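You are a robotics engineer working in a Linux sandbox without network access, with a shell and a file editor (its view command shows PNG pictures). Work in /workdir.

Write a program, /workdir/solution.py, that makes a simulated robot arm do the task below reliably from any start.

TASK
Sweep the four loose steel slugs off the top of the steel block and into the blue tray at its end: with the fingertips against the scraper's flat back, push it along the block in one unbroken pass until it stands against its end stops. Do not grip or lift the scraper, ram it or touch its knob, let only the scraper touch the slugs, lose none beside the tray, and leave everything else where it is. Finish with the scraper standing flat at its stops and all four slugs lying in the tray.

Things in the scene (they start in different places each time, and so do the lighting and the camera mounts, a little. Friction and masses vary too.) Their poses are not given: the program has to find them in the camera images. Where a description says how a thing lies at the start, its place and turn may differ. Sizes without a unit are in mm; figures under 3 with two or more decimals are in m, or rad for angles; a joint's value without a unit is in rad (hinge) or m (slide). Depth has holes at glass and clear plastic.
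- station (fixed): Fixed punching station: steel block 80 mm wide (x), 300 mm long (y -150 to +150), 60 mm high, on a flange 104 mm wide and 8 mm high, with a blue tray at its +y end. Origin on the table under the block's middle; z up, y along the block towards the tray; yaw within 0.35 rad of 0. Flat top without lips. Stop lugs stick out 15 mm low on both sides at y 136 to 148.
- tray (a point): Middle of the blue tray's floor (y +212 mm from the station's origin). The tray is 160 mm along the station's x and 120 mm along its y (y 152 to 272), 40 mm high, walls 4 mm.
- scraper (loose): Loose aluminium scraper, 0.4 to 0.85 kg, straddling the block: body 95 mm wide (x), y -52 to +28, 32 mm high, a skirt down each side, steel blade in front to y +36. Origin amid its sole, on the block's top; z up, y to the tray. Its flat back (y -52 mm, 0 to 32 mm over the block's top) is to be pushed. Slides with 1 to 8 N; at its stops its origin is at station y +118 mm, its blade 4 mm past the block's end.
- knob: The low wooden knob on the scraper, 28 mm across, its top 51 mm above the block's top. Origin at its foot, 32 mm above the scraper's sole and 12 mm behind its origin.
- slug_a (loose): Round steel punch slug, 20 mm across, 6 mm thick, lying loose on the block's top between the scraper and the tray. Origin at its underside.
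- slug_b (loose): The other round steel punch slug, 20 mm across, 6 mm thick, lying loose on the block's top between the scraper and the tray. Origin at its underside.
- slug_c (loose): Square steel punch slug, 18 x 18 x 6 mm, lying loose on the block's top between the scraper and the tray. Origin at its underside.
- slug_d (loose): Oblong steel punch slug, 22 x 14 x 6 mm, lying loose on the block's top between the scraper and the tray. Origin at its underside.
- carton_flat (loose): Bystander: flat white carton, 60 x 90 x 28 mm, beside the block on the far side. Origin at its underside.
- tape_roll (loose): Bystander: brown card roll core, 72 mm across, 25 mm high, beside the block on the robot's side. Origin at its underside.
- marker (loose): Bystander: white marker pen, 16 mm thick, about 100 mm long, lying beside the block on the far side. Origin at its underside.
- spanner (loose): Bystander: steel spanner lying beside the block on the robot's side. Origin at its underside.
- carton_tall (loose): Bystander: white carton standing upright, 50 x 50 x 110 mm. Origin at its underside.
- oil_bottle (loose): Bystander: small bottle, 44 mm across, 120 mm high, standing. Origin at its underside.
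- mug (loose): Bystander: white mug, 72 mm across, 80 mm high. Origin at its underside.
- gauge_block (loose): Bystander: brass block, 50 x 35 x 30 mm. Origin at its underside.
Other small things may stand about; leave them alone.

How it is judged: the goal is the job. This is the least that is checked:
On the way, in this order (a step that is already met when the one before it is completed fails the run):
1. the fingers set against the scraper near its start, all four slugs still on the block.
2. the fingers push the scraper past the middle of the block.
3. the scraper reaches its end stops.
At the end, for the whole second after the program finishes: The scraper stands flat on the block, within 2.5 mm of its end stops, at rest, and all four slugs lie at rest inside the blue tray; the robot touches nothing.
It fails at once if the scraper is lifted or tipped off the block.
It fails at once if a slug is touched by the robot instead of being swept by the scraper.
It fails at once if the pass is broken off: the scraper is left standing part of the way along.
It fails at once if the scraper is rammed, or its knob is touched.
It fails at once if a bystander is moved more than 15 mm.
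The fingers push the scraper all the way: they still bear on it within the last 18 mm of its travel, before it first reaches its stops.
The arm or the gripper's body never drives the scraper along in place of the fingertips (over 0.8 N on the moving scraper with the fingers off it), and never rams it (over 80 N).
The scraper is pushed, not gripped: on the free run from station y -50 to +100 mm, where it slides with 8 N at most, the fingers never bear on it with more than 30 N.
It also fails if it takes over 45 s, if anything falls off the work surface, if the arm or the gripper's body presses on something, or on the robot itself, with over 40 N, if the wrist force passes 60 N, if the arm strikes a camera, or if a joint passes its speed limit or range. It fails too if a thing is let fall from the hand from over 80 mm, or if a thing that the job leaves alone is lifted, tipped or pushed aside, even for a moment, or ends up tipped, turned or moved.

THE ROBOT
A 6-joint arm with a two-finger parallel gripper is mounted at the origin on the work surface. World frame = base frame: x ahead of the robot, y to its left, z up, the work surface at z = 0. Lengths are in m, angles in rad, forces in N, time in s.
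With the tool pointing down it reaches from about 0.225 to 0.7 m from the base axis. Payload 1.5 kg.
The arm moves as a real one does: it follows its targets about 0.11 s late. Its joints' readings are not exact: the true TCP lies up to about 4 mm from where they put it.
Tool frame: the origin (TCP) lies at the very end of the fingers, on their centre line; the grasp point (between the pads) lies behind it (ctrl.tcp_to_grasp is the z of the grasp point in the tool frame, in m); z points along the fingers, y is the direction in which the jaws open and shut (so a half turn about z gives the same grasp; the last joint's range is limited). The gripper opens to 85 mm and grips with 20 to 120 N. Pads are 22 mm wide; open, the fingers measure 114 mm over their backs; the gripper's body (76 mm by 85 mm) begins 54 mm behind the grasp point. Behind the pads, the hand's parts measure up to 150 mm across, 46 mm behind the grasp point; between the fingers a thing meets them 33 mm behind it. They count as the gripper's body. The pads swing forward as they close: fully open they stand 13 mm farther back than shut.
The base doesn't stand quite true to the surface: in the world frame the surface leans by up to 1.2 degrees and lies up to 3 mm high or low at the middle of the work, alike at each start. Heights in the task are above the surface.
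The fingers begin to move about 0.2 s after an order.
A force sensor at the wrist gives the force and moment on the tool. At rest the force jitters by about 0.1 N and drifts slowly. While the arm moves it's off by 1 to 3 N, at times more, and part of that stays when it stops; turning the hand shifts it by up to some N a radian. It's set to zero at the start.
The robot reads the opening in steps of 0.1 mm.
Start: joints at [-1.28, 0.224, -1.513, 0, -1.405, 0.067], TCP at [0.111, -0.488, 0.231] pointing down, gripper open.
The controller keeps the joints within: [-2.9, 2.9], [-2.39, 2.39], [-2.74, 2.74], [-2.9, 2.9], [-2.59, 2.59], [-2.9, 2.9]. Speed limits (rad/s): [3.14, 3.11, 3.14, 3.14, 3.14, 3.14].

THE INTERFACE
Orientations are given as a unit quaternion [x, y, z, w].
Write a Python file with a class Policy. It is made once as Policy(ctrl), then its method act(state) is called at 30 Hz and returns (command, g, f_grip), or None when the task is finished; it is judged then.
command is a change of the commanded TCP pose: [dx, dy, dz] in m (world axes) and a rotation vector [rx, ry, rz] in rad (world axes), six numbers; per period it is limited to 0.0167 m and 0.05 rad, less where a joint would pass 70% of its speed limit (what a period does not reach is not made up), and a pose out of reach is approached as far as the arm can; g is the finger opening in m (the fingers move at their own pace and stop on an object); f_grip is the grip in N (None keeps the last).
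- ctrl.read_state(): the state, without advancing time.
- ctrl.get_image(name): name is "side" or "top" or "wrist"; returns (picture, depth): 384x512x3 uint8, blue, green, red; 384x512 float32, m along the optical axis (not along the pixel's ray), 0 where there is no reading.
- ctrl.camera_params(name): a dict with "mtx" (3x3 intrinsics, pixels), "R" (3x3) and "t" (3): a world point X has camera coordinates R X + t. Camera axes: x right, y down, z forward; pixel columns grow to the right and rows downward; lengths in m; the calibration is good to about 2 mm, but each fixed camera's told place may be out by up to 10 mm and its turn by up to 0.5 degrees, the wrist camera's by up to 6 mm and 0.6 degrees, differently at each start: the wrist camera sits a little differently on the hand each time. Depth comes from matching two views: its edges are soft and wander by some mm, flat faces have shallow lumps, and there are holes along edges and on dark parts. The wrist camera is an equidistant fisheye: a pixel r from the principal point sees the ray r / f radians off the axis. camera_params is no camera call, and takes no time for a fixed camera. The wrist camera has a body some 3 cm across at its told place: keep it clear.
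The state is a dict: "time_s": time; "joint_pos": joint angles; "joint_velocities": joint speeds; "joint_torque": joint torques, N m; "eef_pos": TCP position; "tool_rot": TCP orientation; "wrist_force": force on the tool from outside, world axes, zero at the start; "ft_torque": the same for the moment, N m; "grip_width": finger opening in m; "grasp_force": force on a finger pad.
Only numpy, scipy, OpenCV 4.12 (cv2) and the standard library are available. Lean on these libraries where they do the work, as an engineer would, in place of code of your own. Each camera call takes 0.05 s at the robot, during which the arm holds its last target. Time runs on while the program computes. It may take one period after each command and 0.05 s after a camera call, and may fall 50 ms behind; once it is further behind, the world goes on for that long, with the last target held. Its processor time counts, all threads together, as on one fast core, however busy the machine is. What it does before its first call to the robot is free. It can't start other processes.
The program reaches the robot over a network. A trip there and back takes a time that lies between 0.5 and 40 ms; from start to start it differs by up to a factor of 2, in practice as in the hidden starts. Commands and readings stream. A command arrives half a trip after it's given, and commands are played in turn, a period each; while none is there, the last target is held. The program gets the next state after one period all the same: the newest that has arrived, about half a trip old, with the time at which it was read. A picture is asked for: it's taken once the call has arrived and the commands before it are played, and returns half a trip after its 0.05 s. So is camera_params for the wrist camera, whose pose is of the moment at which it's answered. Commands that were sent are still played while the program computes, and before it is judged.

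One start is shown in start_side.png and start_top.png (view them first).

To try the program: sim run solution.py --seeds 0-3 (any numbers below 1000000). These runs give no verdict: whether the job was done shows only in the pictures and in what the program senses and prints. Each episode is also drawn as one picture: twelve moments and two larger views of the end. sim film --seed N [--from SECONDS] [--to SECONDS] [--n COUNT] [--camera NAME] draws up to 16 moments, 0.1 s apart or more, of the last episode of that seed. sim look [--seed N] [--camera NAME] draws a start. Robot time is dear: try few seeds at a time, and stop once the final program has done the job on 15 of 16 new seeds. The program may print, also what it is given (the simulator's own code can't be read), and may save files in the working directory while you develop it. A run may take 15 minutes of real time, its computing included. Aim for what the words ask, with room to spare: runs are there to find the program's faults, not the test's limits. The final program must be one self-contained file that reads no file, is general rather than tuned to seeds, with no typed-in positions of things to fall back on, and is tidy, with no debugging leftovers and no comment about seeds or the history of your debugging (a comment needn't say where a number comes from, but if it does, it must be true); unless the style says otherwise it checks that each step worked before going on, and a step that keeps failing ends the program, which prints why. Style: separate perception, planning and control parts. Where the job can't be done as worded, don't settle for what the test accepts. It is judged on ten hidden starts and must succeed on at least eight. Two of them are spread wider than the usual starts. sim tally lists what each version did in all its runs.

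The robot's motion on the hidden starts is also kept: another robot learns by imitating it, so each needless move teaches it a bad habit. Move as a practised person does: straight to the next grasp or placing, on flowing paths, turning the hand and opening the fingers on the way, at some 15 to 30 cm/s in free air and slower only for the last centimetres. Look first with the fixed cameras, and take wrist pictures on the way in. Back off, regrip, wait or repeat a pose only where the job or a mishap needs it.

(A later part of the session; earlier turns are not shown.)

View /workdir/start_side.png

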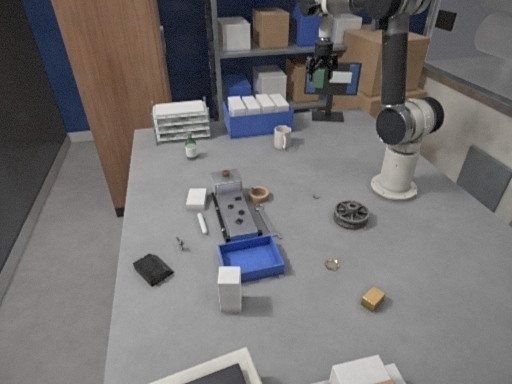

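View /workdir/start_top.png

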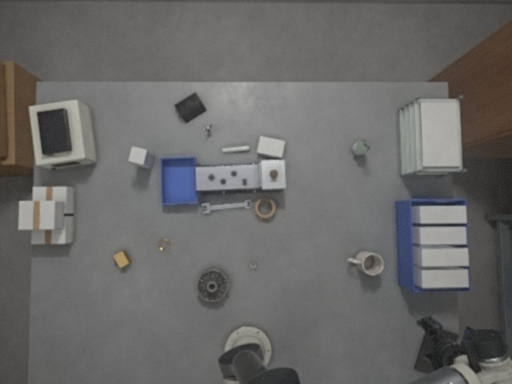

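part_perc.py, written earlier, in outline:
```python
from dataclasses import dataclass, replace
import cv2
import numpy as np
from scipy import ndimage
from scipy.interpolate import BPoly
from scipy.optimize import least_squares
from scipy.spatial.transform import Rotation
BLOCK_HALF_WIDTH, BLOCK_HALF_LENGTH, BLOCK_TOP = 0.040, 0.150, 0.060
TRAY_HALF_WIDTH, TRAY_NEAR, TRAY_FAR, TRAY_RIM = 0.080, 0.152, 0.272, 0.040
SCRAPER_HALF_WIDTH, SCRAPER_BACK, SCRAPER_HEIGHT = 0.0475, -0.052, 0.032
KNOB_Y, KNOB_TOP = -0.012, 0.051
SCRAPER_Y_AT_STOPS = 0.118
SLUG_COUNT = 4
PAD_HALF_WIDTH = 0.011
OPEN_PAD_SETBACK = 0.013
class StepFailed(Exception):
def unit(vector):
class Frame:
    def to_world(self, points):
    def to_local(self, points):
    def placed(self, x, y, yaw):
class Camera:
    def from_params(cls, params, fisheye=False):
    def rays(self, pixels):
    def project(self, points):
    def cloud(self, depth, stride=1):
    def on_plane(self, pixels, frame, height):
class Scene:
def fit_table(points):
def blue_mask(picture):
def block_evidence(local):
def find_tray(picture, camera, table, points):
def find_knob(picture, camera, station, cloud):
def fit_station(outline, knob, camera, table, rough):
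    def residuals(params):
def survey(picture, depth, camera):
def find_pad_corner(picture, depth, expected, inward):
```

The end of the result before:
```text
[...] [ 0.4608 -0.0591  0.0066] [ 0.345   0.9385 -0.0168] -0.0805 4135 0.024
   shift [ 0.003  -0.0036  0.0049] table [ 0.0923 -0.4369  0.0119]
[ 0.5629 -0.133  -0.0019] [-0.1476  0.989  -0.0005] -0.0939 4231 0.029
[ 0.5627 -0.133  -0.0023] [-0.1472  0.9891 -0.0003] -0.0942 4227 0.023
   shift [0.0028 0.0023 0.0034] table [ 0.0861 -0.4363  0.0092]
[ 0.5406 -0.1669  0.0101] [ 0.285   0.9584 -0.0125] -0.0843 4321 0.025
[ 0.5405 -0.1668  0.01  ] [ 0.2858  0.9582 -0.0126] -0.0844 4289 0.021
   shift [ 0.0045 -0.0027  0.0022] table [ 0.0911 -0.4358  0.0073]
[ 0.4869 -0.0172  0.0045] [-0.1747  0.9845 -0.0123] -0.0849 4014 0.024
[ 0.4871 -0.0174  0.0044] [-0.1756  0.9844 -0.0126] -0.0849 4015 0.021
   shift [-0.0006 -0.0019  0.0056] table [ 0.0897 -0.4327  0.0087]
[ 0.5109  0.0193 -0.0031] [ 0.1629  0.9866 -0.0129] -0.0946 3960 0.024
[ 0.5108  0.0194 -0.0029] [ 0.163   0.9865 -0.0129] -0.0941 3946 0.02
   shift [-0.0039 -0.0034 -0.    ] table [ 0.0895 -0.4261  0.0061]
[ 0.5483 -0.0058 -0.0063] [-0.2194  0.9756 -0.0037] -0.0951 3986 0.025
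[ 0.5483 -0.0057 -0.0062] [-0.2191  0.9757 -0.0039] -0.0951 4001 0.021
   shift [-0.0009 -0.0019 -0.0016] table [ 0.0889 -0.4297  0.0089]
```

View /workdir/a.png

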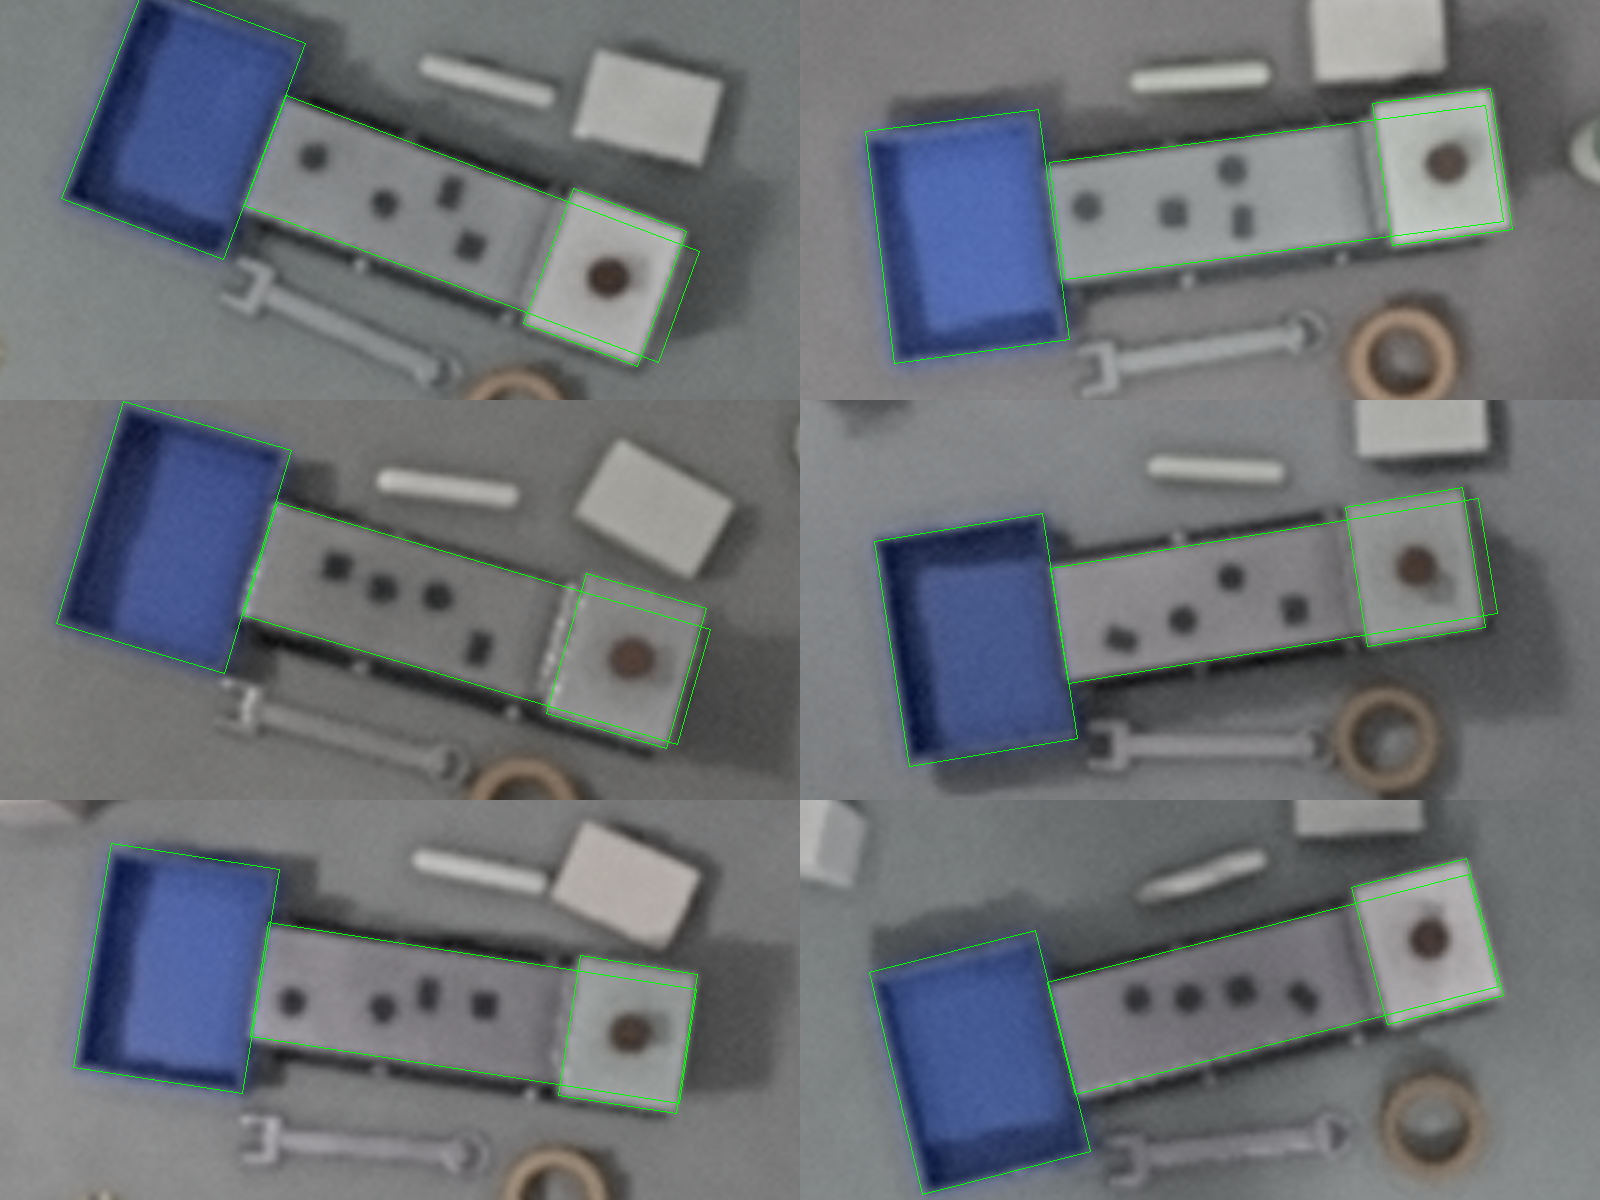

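```bash
cd /workdir; cat > probe2_tail.py <<'E'
import pickle,time
class Policy:
    def __init__(s,c):
        s.c=c; s.log={'st':[],'cmd':[],'im':[]}; s.g=s.run(); s.st=c.read_state()
    def act(s,st):
        s.st=st; s.log['st'].append(st)
        r=next(s.g,None)
        if r is None: pickle.dump(s.log,open('data/q_%d.pkl'%time.time_ns(),'wb'))
        else: s.log['cmd'].append(s.p.copy())
        return r
    def to(s,p,R,g=0.085):
        c=np.r_[p-s.p,(R*s.R.inv()).as_rotvec()]; s.p=p;s.R=R
        return c,g,20
    def snap(s,tag):
        a=s.c.read_state();im=s.c.get_image('wrist');b=s.c.read_state();P=s.c.camera_params('wrist');e=s.c.read_state()
        s.log['im'].append((tag,a,im,b,P,e))
    def run(s):
        c=s.c; st=s.st; s.p=st['eef_pos'].copy(); s.R=Rotation.from_quat(st['tool_rot'])
        top=c.get_image('top');cam=Camera.from_params(c.camera_params('top'))
        sc=survey(*top,cam); S=sc.station
        s.log['scene']=(S.origin,S.axes,sc.scraper_y); s.log['top']=(top,c.camera_params('top'))
        s.snap('start')
        R1=Rotation.from_matrix(S.axes@np.array([[0,-1,0],[-1,0,0],[0,0,-1.]]))*Rotation.from_rotvec([0,-np.radians(15),0])
        yb=sc.scraper_y-.052-.011
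        def line(p1,R1,T,snap=None,g=.085):
            p0,R0=s.p,s.R;n=int(T*30);rv=(R1*R0.inv()).as_rotvec()
            for i in range(1,n+1):
                u=i/n;u=u*u*(3-2*u)
                yield s.to(p0+(p1-p0)*u,Rotation.from_rotvec(rv*u)*R0,g)
                if snap and i==int(n*snap): s.snap('moving')
        yield from line(S.to_world([0,yb-.05,.16]),R1,2.5,.85)
        yield from line(s.p,R1,.4); s.snap('rest1')
        yield from line(S.to_world([0,yb-.035,.11]),R1,.7,.6)
        yield from line(s.p,R1,.4); s.snap('rest2')
        yield from line(S.to_world([0,yb-.025,.08]),R1,.8,g=.03)
        yield from line(s.p,R1,.4,g=.03); s.snap('rest3')
        d=S.axes[:,1]; y=yb-.025; v=0; base=None
        while y<.118-.063+.025:
            vt=.025 if y<yb+.012 else min(.1,np.sqrt(.012**2+2*.25*max(0,.118-.063-.015-y)))
            v=min(vt,v+.3/30); y+=v/30
            f=-s.st['wrist_force']@d
            if y>.118-.063-.02:
                if base is None: base=f
                if f>base+5: break
            yield s.to(s.p+d*v/30,R1,.03)
        print('stop',y-(.118-.063),base,f)
        for i in range(12): yield s.to(s.p,R1,.03)
        yield from line(s.p-d*.03+[0,0,.02],R1,.6,g=.03)
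        yield from line(s.p,R1,.3,g=.03); s.snap('end1')
        yield from line(s.p-d*.02+[0,0,.06],R1,.6,g=.03)
        yield from line(s.p,R1,.3,g=.03); s.snap('end2')
        s.log['end']={n:(c.get_image(n),c.camera_params(n)) for n in ('top','side')}
E
cat part_perc.py probe2_tail.py > probe2.py; sim run probe2.py --seeds 0-2; ls pics
```

```text
seed 0: ran (14.54 s, 0.05 s of it while the program computed)
  peaks (forces smoothed over 0.04 s; joint_speed as a share of its limit): {'wrist_N': 10.99, 'joint_speed': 0.22}
  printed:
    stop 0.005320805446815485 1.5569903141188046 8.425737504721324
seed 1: ran (13.92 s, 0.05 s of it while the program computed)
  peaks (forces smoothed over 0.04 s; joint_speed as a share of its limit): {'wrist_N': 8.5, 'joint_speed': 0.28}
  printed:
    stop -0.0027125231945736156 1.3895016787568353 6.871168739534906
seed 2: ran (15.36 s)
  peaks (forces smoothed over 0.04 s; joint_speed as a share of its limit): {'wrist_N': 10.33, 'joint_speed': 0.2}
  printed:
    stop 0.015263669665017299 1.5967062684477538 7.367686569030055
seed 0 drawn, picture: /workdir/pics/film_9_0.png
seed 1 drawn, picture: /workdir/pics/film_9_1.png
seed 2 drawn, picture: /workdir/pics/film_9_2.png
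3 run
film_9_0.png
film_9_1.png
film_9_2.png
```

View /workdir/pics/film_9_0.png

```bash
cd /workdir; cat > v4.py <<'E'
from part_perc import *
import pickle,glob
np.set_printoptions(precision=4,suppress=True,linewidth=200)
rows=[];rows2=[]
for f in sorted(glob.glob('data/q_*')):
    d=pickle.load(open(f,'rb')); S=Frame(*d['scene'][:2]); print(f,d['scene'][2])
    r=[]
    for tag,a,im,b,P,e in d['im']:
        print(tag,a['time_s'],b['time_s'],e['time_s'])
        if tag in('moving','rest1','rest2','end1'): r.append(im[0])
    rows.append(np.hstack(r))
    rows2.append(np.hstack([d['im'][-1][2][0]]+[cv2.resize(d['end'][n][0][0][y:y+192,x:x+256],None,fx=2,fy=2,interpolation=cv2.INTER_CUBIC) for n,x,y in(('top',120,80),('side',130,120))]))
    st=d['st'];n=len(d['cmd'])
    k0=[i for i in range(n) if S.to_local(st[i]['eef_pos'])[2]<.083][0]
    for i in list(range(k0+15,k0+70,2))+list(range(k0+70,n-105,6))+list(range(n-105,n-50,2)):
        if f==sorted(glob.glob('data/q_*'))[0]: print(i,round(st[i]['time_s'],3),S.to_local(d['cmd'][i])*1e3,S.to_local(st[i]['eef_pos'])*1e3,(st[i]['wrist_force']@S.axes).round(2),st[i]['grip_width'])
cv2.imwrite('a.png',np.vstack(rows));cv2.imwrite('b.png',np.vstack(rows2))
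E
python3 v4.py
```

View /workdir/a.png

View /workdir/b.png

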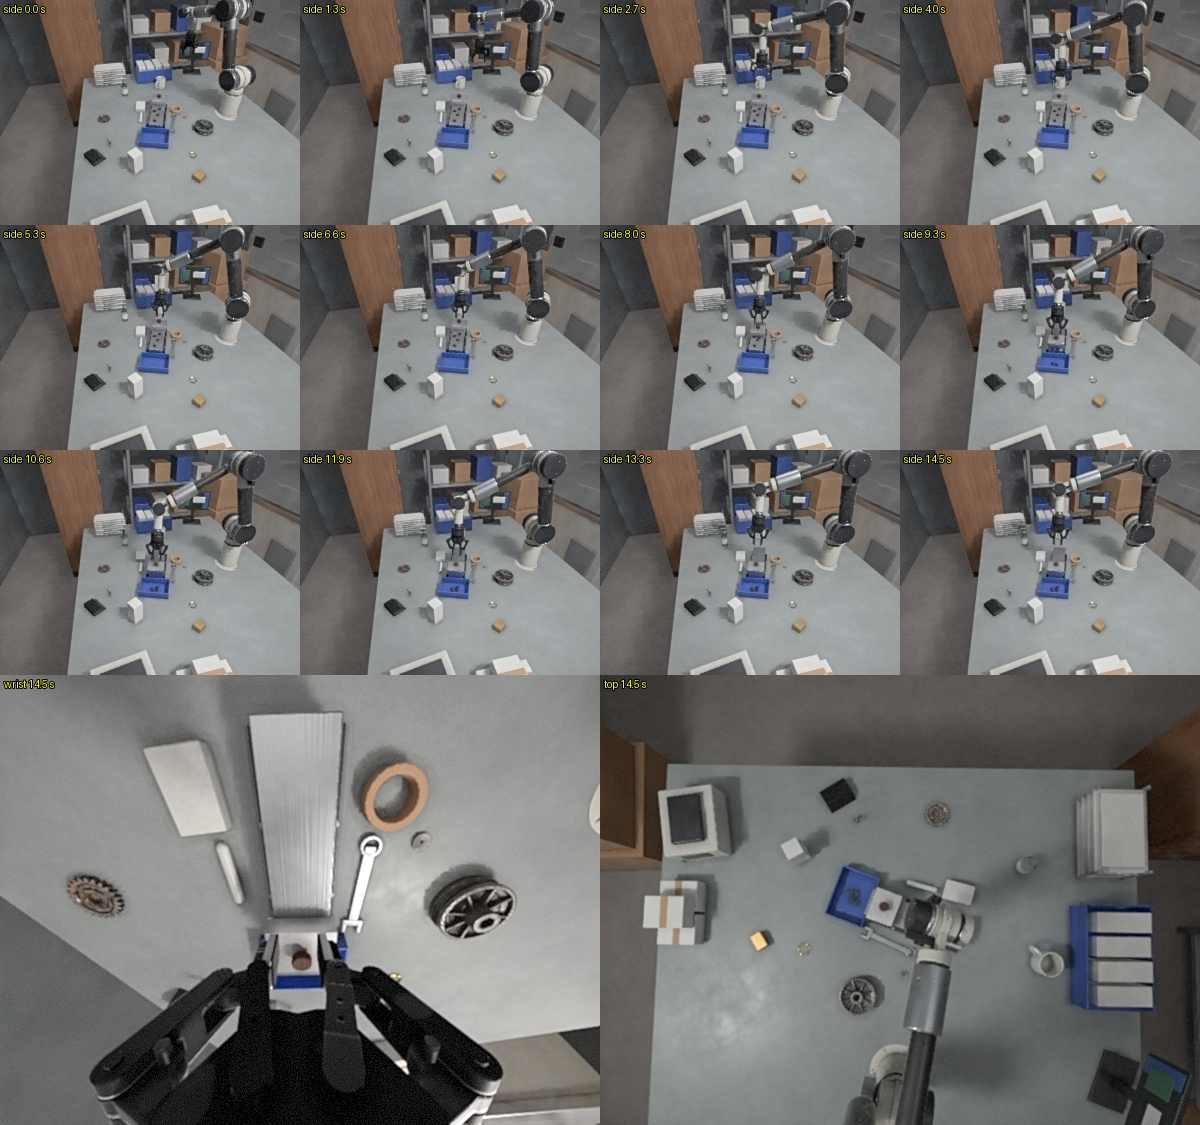

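```text
data/q_1799224530581891000.pkl -0.09416621948273542
start 0.1 0.1583 0.1583
moving 2.2583 2.3167 2.3167
rest1 3.1167 3.1667 3.175
moving 3.575 3.625 3.6333
rest2 4.3333 4.3833 4.3833
rest3 5.5833 5.6417 5.6417
end1 11.5083 11.5667 11.5667
end2 12.4667 12.5167 12.525
158 5.708 [   0.     -180.3329   80.    ] [  -0.058  -182.5423   80.5997] [ 0.09  0.13 -0.07] 0.030056
160 5.775 [   0.     -178.6662   80.    ] [  -0.0991 -182.3336   80.5629] [-0.01 -0.03 -0.05] 0.030056
162 5.842 [   0.     -176.9996   80.    ] [  -0.1538 -181.1684   80.4278] [ 0.19 -0.19 -0.18] 0.030056
164 5.908 [   0.     -175.3329   80.    ] [  -0.3253 -179.3881   80.4002] [-0.29  0.46 -0.55] 0.030056
166 5.975 [   0.     -173.6662   80.    ] [  -0.3515 -177.5992   80.5487] [-0.74 -0.04 -0.4 ] 0.030056
168 6.042 [   0.     -171.9996   80.    ] [  -0.3378 -175.9587   80.6872] [ 0.05 -0.41 -0.03] 0.030056
170 6.108 [   0.     -170.3329   80.    ] [  -0.353  -174.3812   80.7041] [ 0.04  0.3  -0.4 ] 0.030056
172 6.175 [   0.     -168.6662   80.    ] [  -0.4279 -172.7739   80.6621] [-0.27 -0.12 -0.31] 0.030056
174 6.242 [   0.     -166.9996   80.    ] [  -0.298  -170.9603   80.6414] [-0.14  0.3  -0.01] 0.030056
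176 6.308 [   0.     -165.3329   80.    ] [  -0.1768 -169.1131   80.5991] [-0.12 -0.05 -0.59] 0.030056
178 6.375 [   0.     -163.6662   80.    ] [  -0.137  -167.4014   80.5972] [-0.43  0.11 -0.51] 0.030056
180 6.442 [   0.     -161.9996   80.    ] [  -0.1124 -165.86     80.5832] [-0.29 -0.98 -0.28] 0.030056
182 6.508 [   0.     -160.3329   80.    ] [  -0.2174 -164.4241   80.6202] [ 0.08 -1.59 -0.51] 0.030056
184 6.575 [   0.     -158.6662   80.    ] [  -0.2752 -162.8176   80.5577] [-0.16 -1.26 -0.26] 0.030056
186 6.642 [   0.     -156.9996   80.    ] [  -0.1208 -160.9239   80.5784] [ 0.08 -1.36 -0.46] 0.030056
188 6.708 [   0.     -155.3329   80.    ] [  -0.083  -159.1408   80.566 ] [-0.64 -1.76  0.12] 0.030056
190 6.775 [   0.     -153.6662   80.    ] [  -0.07   -157.4025   80.5626] [-0.16 -1.22 -0.7 ] 0.030056
192 6.842 [   0.     -151.9996   80.    ] [  -0.0311 -155.6636   80.5469] [ 0.08 -0.87 -1.22] 0.030056
194 6.908 [   0.     -150.3329   80.    ] [  -0.02   -153.9472   80.5432] [-0.18 -1.28 -0.96] 0.030056
196 6.975 [   0.     -148.6662   80.    ] [  -0.0074 -152.2447   80.5628] [-0.01 -1.02 -0.5 ] 0.030056
198 7.042 [   0.     -146.9996   80.    ] [  -0.0053 -150.5653   80.5569] [ 0.38 -1.3  -0.92] 0.030056
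200 7.108 [   0.     -145.3329   80.    ] [  -0.0079 -148.8725   80.5348] [-0.19 -0.89 -0.64] 0.030056
202 7.175 [   0.     -143.3329   80.    ] [  -0.0102 -147.1976   80.5372] [-0.42 -1.08 -1.08] 0.030056
204 7.242 [   0.     -139.9996   80.    ] [   0.006  -145.5048   80.5199] [-0.27 -1.69 -1.2 ] 0.030056
206 7.308 [   0.     -135.3329   80.    ] [  -0.0055 -143.4873   80.504 ] [-0.6  -2.08 -0.09] 0.030056
208 7.375 [   0.     -129.3329   80.    ] [  -0.0402 -140.362    80.4219] [-0.58 -2.37  0.49] 0.030056
210 7.442 [   0.     -122.6662   80.    ] [  -0.0727 -135.7006   80.4004] [-0.46 -1.68  0.59] 0.030056
212 7.508 [   0.     -115.9996   80.    ] [  -0.142  -129.6304   80.3788] [-0.45 -2.37  0.35] 0.030056
213 7.542 [   0.     -112.6662   80.    ] [  -0.1546 -126.2134   80.3805] [-0.83 -1.44 -0.35] 0.030056
219 7.742 [  0.     -92.6662  80.    ] [  -0.1414 -105.6594   80.379 ] [-0.56 -1.86 -0.22] 0.030056
225 7.942 [  0.     -72.6662  80.    ] [ -0.1005 -85.8075  80.466 ] [ 0.15 -1.7  -0.53] 0.030056
231 8.142 [  0.     -52.6662  80.    ] [ -0.0258 -65.9486  80.5892] [-0.02 -1.06 -1.01] 0.030056
237 8.342 [  0.     -32.6662  80.    ] [  0.0005 -45.9789  80.6049] [-0.39 -1.84 -1.72] 0.030056
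243 8.542 [  0.     -12.6662  80.    ] [  0.0119 -25.9792  80.5725] [-0.46 -0.89 -2.05] 0.030056
249 8.742 [ 0.      7.3338 80.    ] [ 0.0378 -5.9952 80.6087] [-0.18 -1.67 -1.93] 0.030056
254 8.908 [ 0.     23.9687 80.    ] [ 0.0072 10.6841 80.5936] [-1.19 -1.62 -2.29] 0.030056
256 8.975 [ 0.     29.6988 80.    ] [-0.0116 17.3387 80.5679] [-0.91 -1.55 -1.79] 0.030056
258 9.042 [ 0.     34.2539 80.    ] [-0.02   23.8878 80.6163] [-0.09 -1.38 -1.87] 0.030056
260 9.108 [ 0.    37.613 80.   ] [ 0.04   29.6594 80.7671] [-0.86 -1.39 -0.72] 0.030056
262 9.175 [ 0.     39.7314 80.    ] [ 0.1126 34.2379 80.8768] [ 0.09 -0.85 -0.89] 0.030056
264 9.242 [ 0.     40.6875 80.    ] [ 0.1881 37.5656 80.9189] [-0.04 -0.81 -0.15] 0.030056
266 9.308 [ 0.     41.4875 80.    ] [ 0.1954 39.5756 80.8925] [-0.03 -0.65 -0.48] 0.030056
268 9.375 [ 0.     42.2875 80.    ] [ 0.1733 40.5163 80.8531] [-0.58 -1.54 -0.02] 0.030056
270 9.442 [ 0.     43.0875 80.    ] [ 0.1698 41.0474 80.7387] [-0.11 -1.61 -0.04] 0.030056
272 9.508 [ 0.     43.8875 80.    ] [ 0.0636 41.6743 80.6319] [-0.19 -1.54 -0.11] 0.030056
274 9.575 [ 0.     44.6875 80.    ] [-0.0223 42.3965 80.5629] [-0.13 -1.27  0.12] 0.030056
276 9.642 [ 0.     45.4875 80.    ] [ 0.0003 43.4661 80.5384] [-0.36 -1.5  -0.06] 0.030056
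278 9.708 [ 0.     46.2875 80.    ] [ 0.0002 44.3406 80.5271] [-0.04 -1.29  0.12] 0.030056
280 9.775 [ 0.     47.0875 80.    ] [-0.0245 45.1192 80.5366] [-0.58 -1.43  0.15] 0.030056
282 9.842 [ 0.     47.8875 80.    ] [-0.0621 45.9004 80.5178] [-0.45 -1.53 -0.02] 0.030056
284 9.908 [ 0.     48.6875 80.    ] [-0.0867 46.6952 80.4969] [-0.63 -1.38 -0.51] 0.030056
286 9.975 [ 0.     49.4875 80.    ] [-0.0169 47.6427 80.528 ] [-0.58 -1.31 -0.87] 0.030056
288 10.042 [ 0.     50.2875 80.    ] [ 0.0101 48.5567 80.5075] [-0.06 -1.6  -0.49] 0.030056
290 10.108 [ 0.     51.0875 80.    ] [ 0.0882 49.1721 80.532 ] [ 0.05 -3.58 -0.45] 0.030056
292 10.175 [ 0.     51.8875 80.    ] [ 0.5071 49.4429 80.6399] [ 1.25 -5.11 -0.7 ] 0.030056
294 10.242 [ 0.     51.8875 80.    ] [ 0.5878 49.7484 80.7604] [ 0.6  -8.3   0.34] 0.030056
296 10.308 [ 0.     51.8875 80.    ] [ 0.5921 49.8139 81.0042] [ 0.38 -9.09  0.35] 0.030056
298 10.375 [ 0.     51.8875 80.    ] [ 0.6098 49.8454 81.0963] [ 0.43 -8.65  0.24] 0.030056
300 10.442 [ 0.     51.8875 80.    ] [ 0.6247 49.86   81.1105] [ 0.46 -8.73  0.39] 0.030056
302 10.508 [ 0.     51.8875 80.    ] [ 0.5985 49.8636 81.092 ] [ 0.47 -8.68  0.35] 0.030056
304 10.575 [ 0.     51.8875 80.    ] [ 0.6074 49.8366 81.1227] [ 0.33 -8.73  0.33] 0.030056
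306 10.642 [-0.0128 50.8585 80.6858] [ 0.5914 49.8551 81.0694] [ 0.41 -8.79  0.29] 0.030056
308 10.708 [-0.0471 48.1007 82.5236] [ 0.5793 49.8663 81.0883] [ 0.47 -8.69  0.28] 0.030056
data/q_1799224531683000098.pkl -0.0805033676487824
start 0.1083 0.1583 0.1667
moving 2.2667 2.3333 2.3333
rest1 3.1333 3.2 3.2
moving 3.6 3.6583 3.6667
rest2 4.3667 4.425 4.4333
rest3 5.6333 5.7 5.7
end1 12.1 12.1583 12.1667
end2 13.0667 13.125 13.1333
data/q_1799224533148339096.pkl -0.08438271174061346
start 0.0583 0.1083 0.1167
moving 2.2167 2.275 2.2833
rest1 3.0833 3.15 3.15
moving 3.55 3.6083 3.6167
rest2 4.3167 4.375 4.3833
rest3 5.5833 5.6417 5.65
end1 12.9167 12.9833 12.9833
end2 13.8833 13.9417 13.95
```

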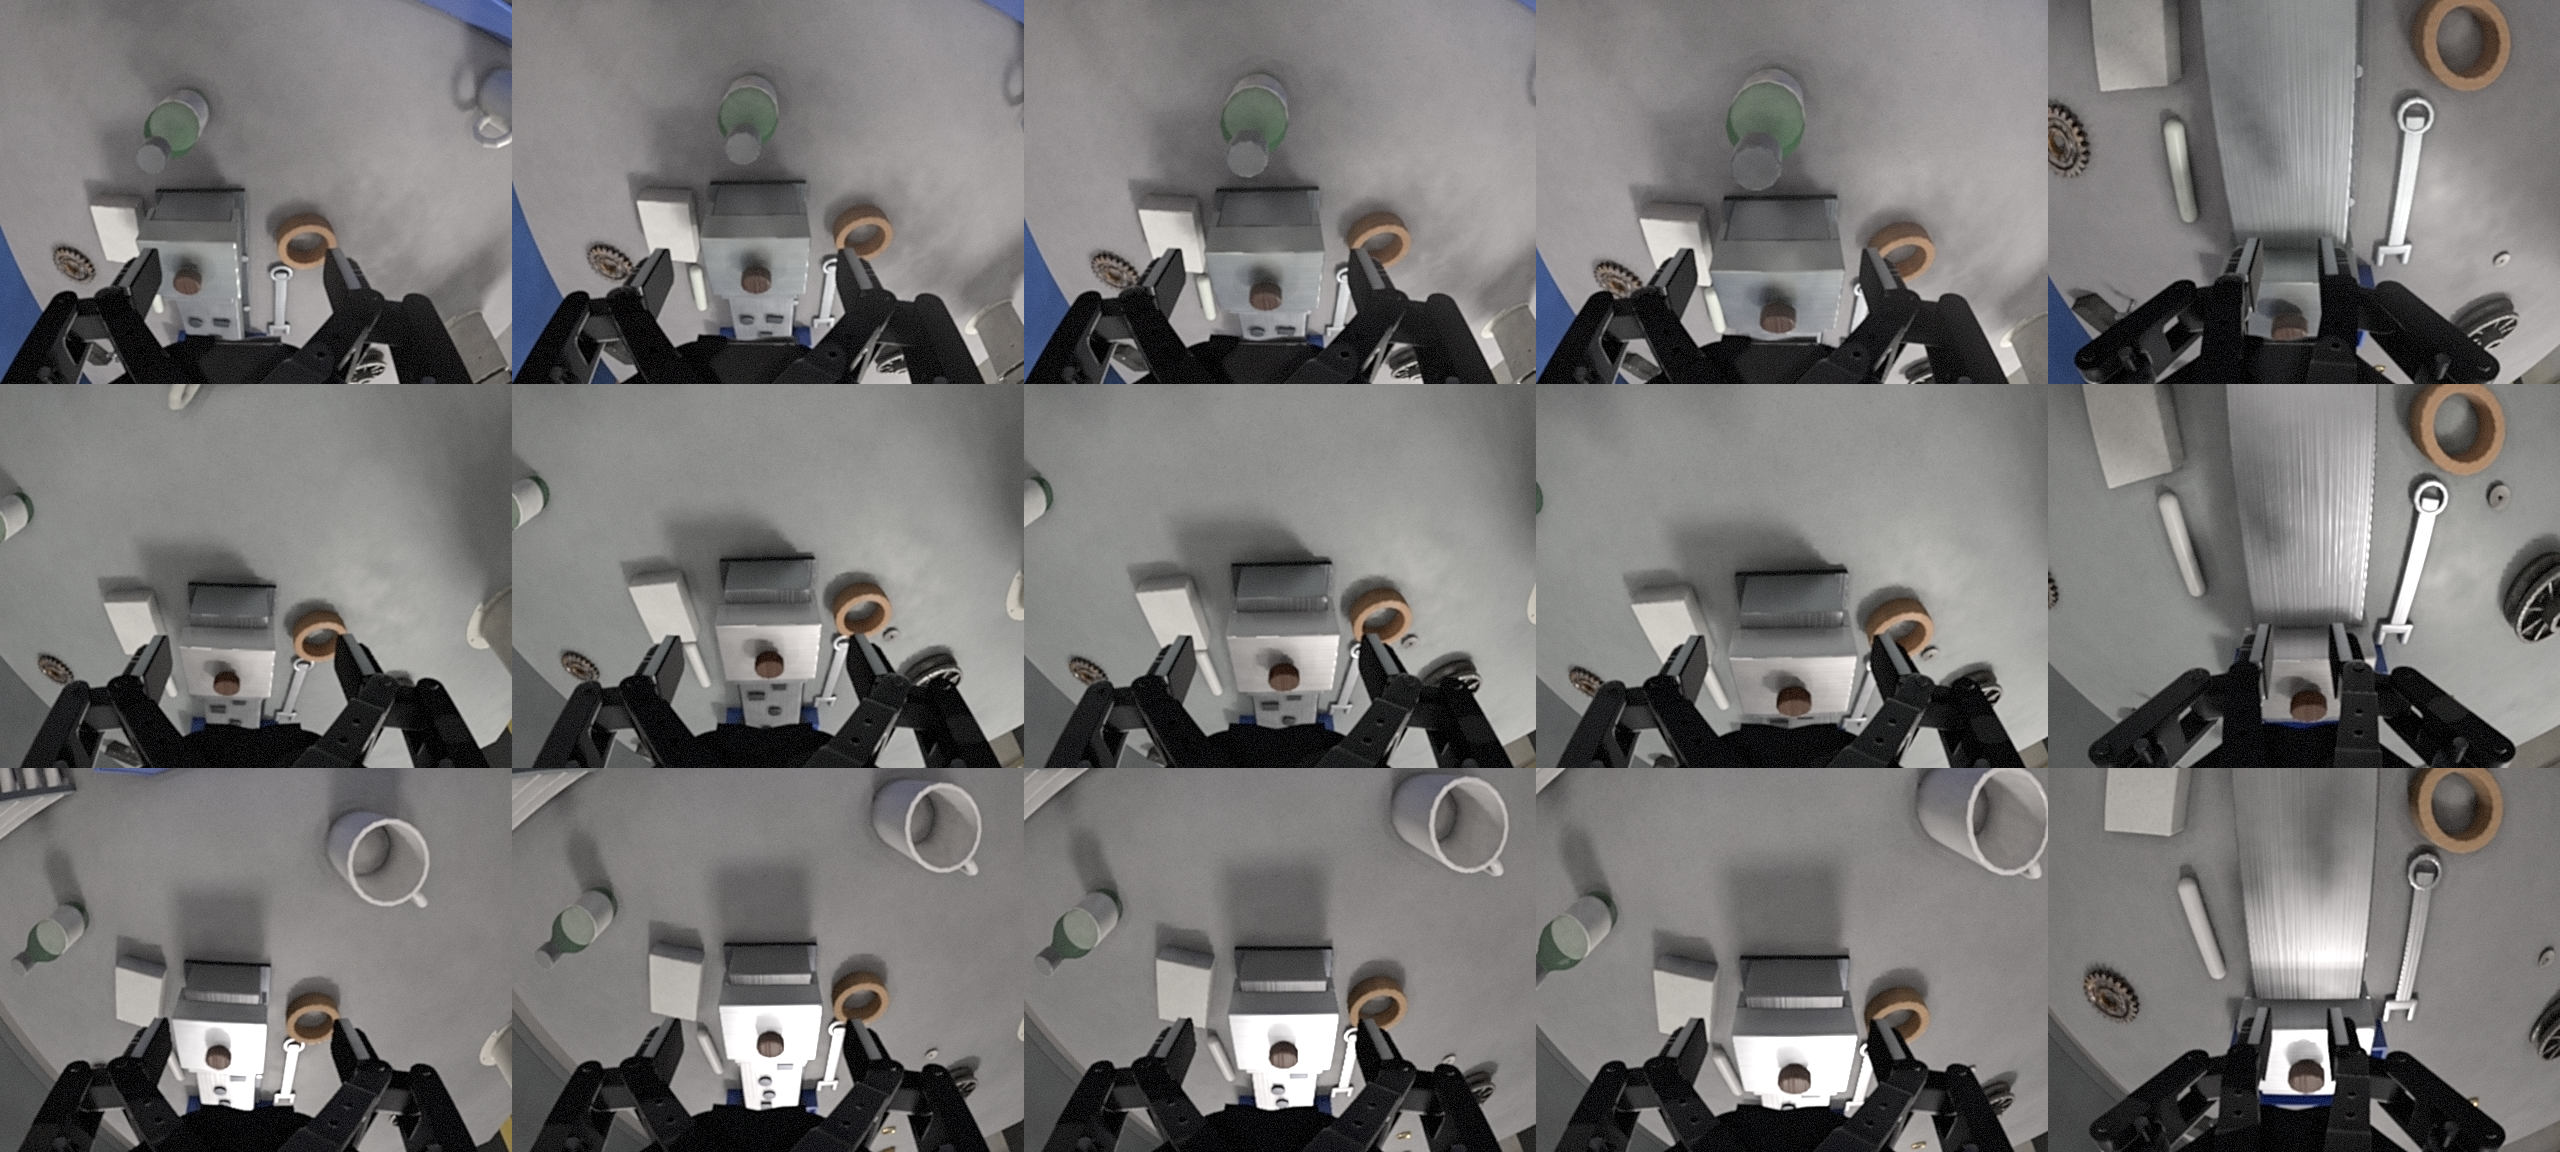

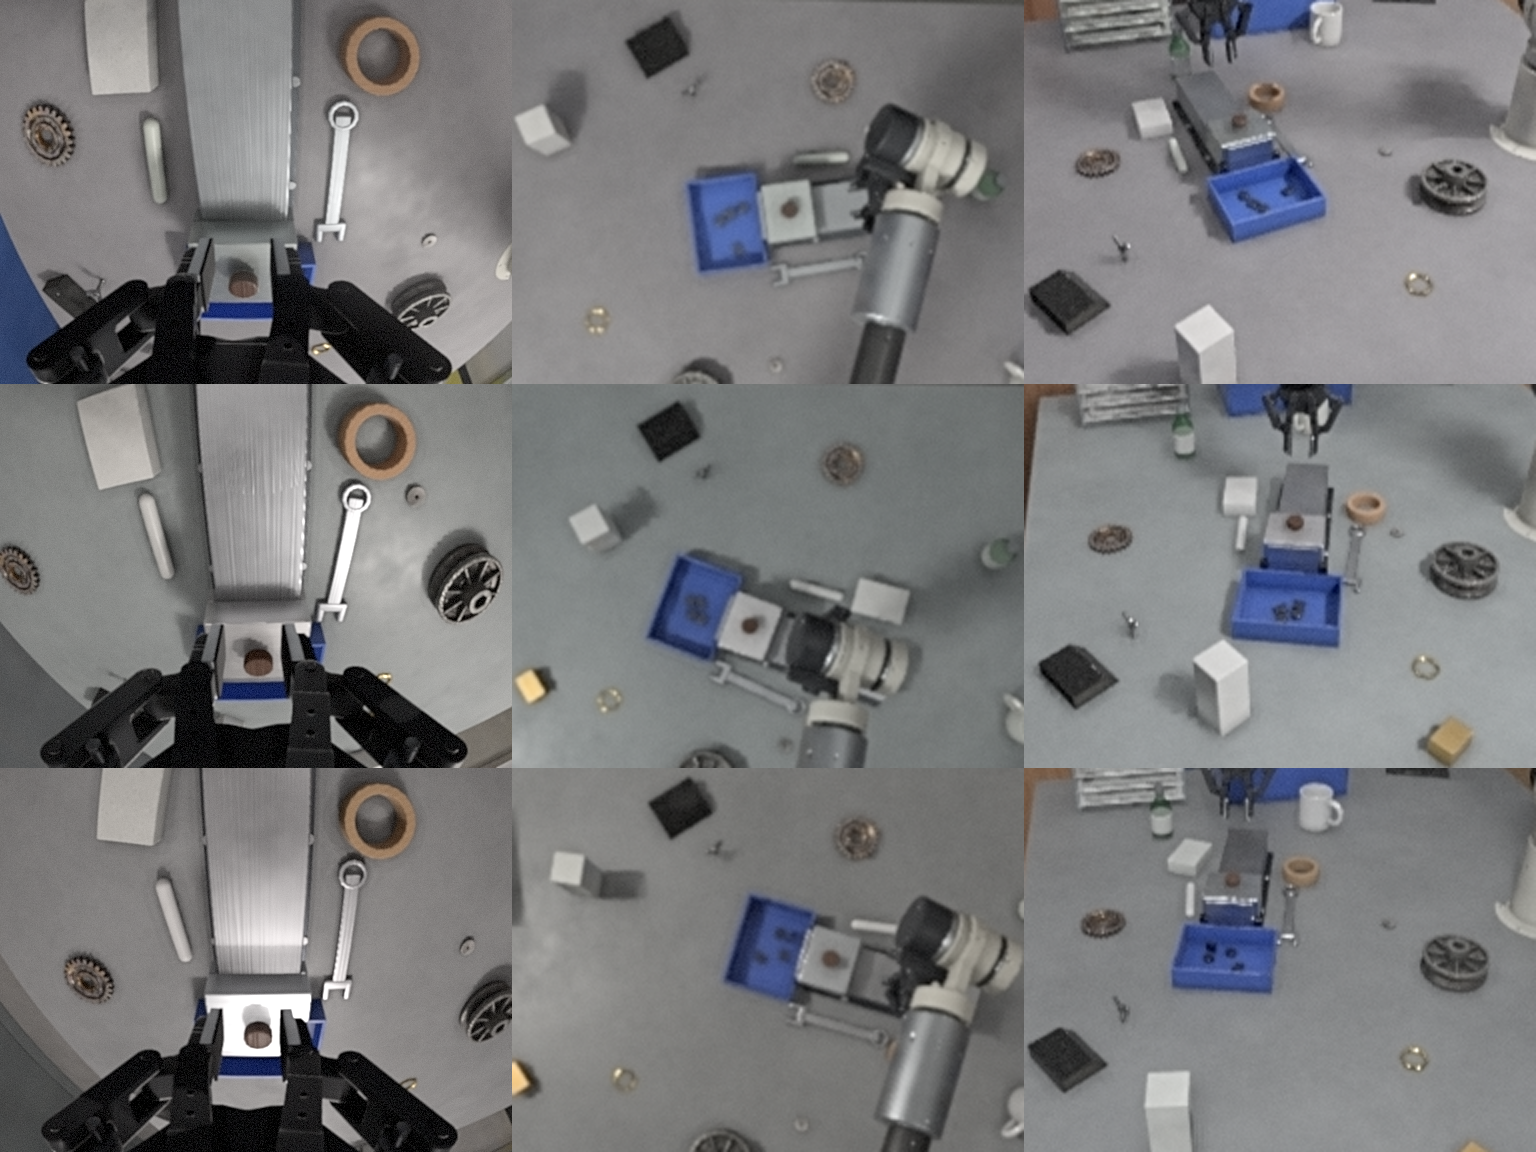

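```bash
cd /workdir; cat > part_w.py <<'E'


def locate_scraper(depth, camera, scene):
    """How far the scraper stands from where the scene has it, along the station's axes."""
    points = scene.station.to_local(camera.cloud(depth[::1], stride=2)).reshape(-1, 3)
    x, y, z = (points - [0, scene.scraper_y + SCRAPER_BACK, BLOCK_TOP + SCRAPER_HEIGHT]).T
    core = (np.abs(x) < 0.03) & (y > 0.015) & (y < 0.07) & (np.abs(z) < 0.025)
    top = np.median(z[core])
    for _ in range(2):
        on_top = (np.abs(z - top) < 0.004) & (np.abs(x) < 0.08) & (y > -0.03) & (y < 0.1)
        top = np.median(z[on_top])
    middle = np.mean(np.percentile(x[on_top], [3, 97]))
    on_back = (np.abs(x - middle) < 0.035) & (np.abs(y) < 0.03) & (z < top - 0.008) & (z > top - 0.024)
    return np.array([middle, np.median(y[on_back]), top]), on_top.sum(), on_back.sum(), np.diff(np.percentile(x[on_top], [3, 97])), y[on_back].std()
E
cat part_perc.py part_w.py > pw.py; cat > v5.py <<'E'
from pw import *
import pickle,glob,time
np.set_printoptions(precision=1,suppress=True,linewidth=200)
def tool(s): return Frame(s['eef_pos'],Rotation.from_quat(s['tool_rot']).as_matrix())
ims=[]
for f in sorted(glob.glob('data/q_*')):
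    d=pickle.load(open(f,'rb')); S=Frame(*d['scene'][:2]); sc=Scene(S,d['scene'][2],None)
    tag,a,im,b,P,e=d['im'][0]
    wc=calibrate_wrist(*im,Camera.from_params(P,True),tool(e),a['grip_width'])
    for tag,a,im,b,P,e in d['im'][1:5]:
        for nm,s in (('a',a),('b',b),('e',e)) if tag=='moving' else (('b',b),):
            T=tool(s); c=replace(wc,pose=Frame(T.to_world(wc.pose.origin),T.axes@wc.pose.axes))
            t=time.process_time();r=locate_scraper(im[1],c,sc);t=time.process_time()-t
            print(tag,nm,'tcp',S.to_local(s['eef_pos'])*1e3,'err',r[0]*1e3,r[1:3],r[3]*1e3,round(r[4]*1e3,1),round(t,3))
    st=d['st']; Y=np.array([S.to_local(s['eef_pos'])[1] for s in st]);F=np.array([-s['wrist_force']@S.axes[:,1] for s in st])
    k=np.argmax(F>3.5); print('stop at',(Y[k]-(.118-.052-.0106))*1e3)
    cam=Camera.from_params(d['top'][1]); X=cam.cloud(d['top'][0][1])
    ims.append(cv2.applyColorMap(np.clip(np.nan_to_num(X[...,2])/.25*255,0,255).astype(np.uint8),cv2.COLORMAP_TURBO))
    ims[-1][np.isnan(X[...,2])]=255
    for y0 in (-.4,-.45,-.5,-.55,-.6):
        m=(X[...,0]>.3)&(X[...,0]<.8)&(X[...,1]<y0)&(X[...,1]>y0-.05); print(y0,np.percentile(X[...,2][m],99.5).round(3),end='; ')
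    print()
cv2.imwrite('a.png',np.hstack(ims))
E
python3 v5.py
```

View /workdir/a.png

```text
moving a tcp [ -52.9 -215.5  168.6] err [ -3.4 -10.5  -0.7] (np.int64(961), np.int64(193)) [76.9] 0.9 0.007
moving b tcp [ -42.2 -213.9  167.1] err [ 7.3 -8.5 -1.7] (np.int64(963), np.int64(196)) [76.8] 0.9 0.005
moving e tcp [ -42.2 -213.9  167.1] err [ 7.3 -8.5 -1.7] (np.int64(963), np.int64(196)) [76.8] 0.9 0.005
rest1 b tcp [   0.4 -206.8  161.1] err [  3.2 -11.1  -0.8] (np.int64(1280), np.int64(239)) [84.9] 0.7 0.005
moving a tcp [  -1.3 -201.9  138.1] err [  2.7 -11.3  -0.9] (np.int64(1415), np.int64(289)) [85.3] 0.9 0.005
moving b tcp [  -1.3 -200.2  133.1] err [ 2.7 -9.6 -5.8] (np.int64(1415), np.int64(289)) [85.3] 0.9 0.005
moving e tcp [  -1.3 -199.9  132.4] err [ 2.7 -9.3 -6.6] (np.int64(1415), np.int64(289)) [85.3] 0.9 0.005
rest2 b tcp [   0.3 -192.5  110.9] err [  2.8 -11.3  -0.9] (np.int64(1639), np.int64(385)) [85.7] 0.7 0.005
stop at -6.22794989135763
-0.4 0.019; -0.45 0.009; -0.5 0.138; -0.55 0.143; -0.6 0.143; 
moving a tcp [ -23.9 -228.9  167.1] err [-3.6 -5.  -6.6] (np.int64(924), np.int64(203)) [83.5] 1.0 0.005
moving b tcp [ -19.7 -220.8  165.6] err [ 1.9  3.5 -7.4] (np.int64(920), np.int64(203)) [83.5] 0.9 0.004
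moving e tcp [ -19.7 -220.8  165.6] err [ 1.9  3.5 -7.4] (np.int64(920), np.int64(203)) [83.5] 0.9 0.004
rest1 b tcp [   0.1 -193.7  160.7] err [-2.8 -3.4 -7.1] (np.int64(1220), np.int64(210)) [84.5] 0.8 0.004
moving a tcp [   2.  -188.7  143. ] err [-2.4 -4.2 -6.2] (np.int64(1290), np.int64(258)) [84.9] 0.9 0.004
moving b tcp [   1.1 -186.5  136.1] err [ -3.4  -1.9 -13. ] (np.int64(1290), np.int64(257)) [85.] 0.9 0.004
moving e tcp [   1.  -186.2  135.2] err [ -3.6  -1.7 -13.9] (np.int64(1290), np.int64(257)) [85.] 0.9 0.004
rest2 b tcp [   0.  -178.6  110.2] err [-2.6 -3.5 -7.6] (np.int64(1475), np.int64(360)) [85.] 0.8 0.004
stop at 2.5940193065693355
-0.4 0.077; -0.45 0.073; -0.5 0.115; -0.55 0.152; -0.6 0.154; 
moving a tcp [ -35.5 -223.6  167.4] err [ -7.   -3.  -14.4] (np.int64(969), np.int64(178)) [86.] 0.8 0.004
moving b tcp [ -28.6 -218.5  166.2] err [  0.9   2.4 -14.9] (np.int64(967), np.int64(175)) [86.1] 0.7 0.004
moving e tcp [ -27.6 -217.8  166.1] err [  1.9   3.1 -15. ] (np.int64(967), np.int64(176)) [86.2] 0.6 0.004
rest1 b tcp [  -0.  -197.5  160.3] err [ -5.1  -1.5 -14.2] (np.int64(1179), np.int64(201)) [85.6] 0.8 0.004
moving a tcp [   0.7 -192.3  143.6] err [ -4.6  -2.1 -13.1] (np.int64(1282), np.int64(221)) [86.] 0.8 0.003
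moving b tcp [   0.3 -190.2  136.5] err [ -5.3   0.1 -20.1] (np.int64(1283), np.int64(221)) [86.] 0.8 0.004
moving e tcp [   0.2 -189.9  135.6] err [ -5.4   0.4 -21. ] (np.int64(1283), np.int64(221)) [86.] 0.8 0.004
rest2 b tcp [   0.  -182.5  110.2] err [ -4.7  -2.  -14. ] (np.int64(1453), np.int64(335)) [86.] 0.8 0.004
stop at 12.017603726606207
-0.4 0.127; -0.45 0.06; -0.5 0.118; -0.55 0.155; -0.6 0.157;
```

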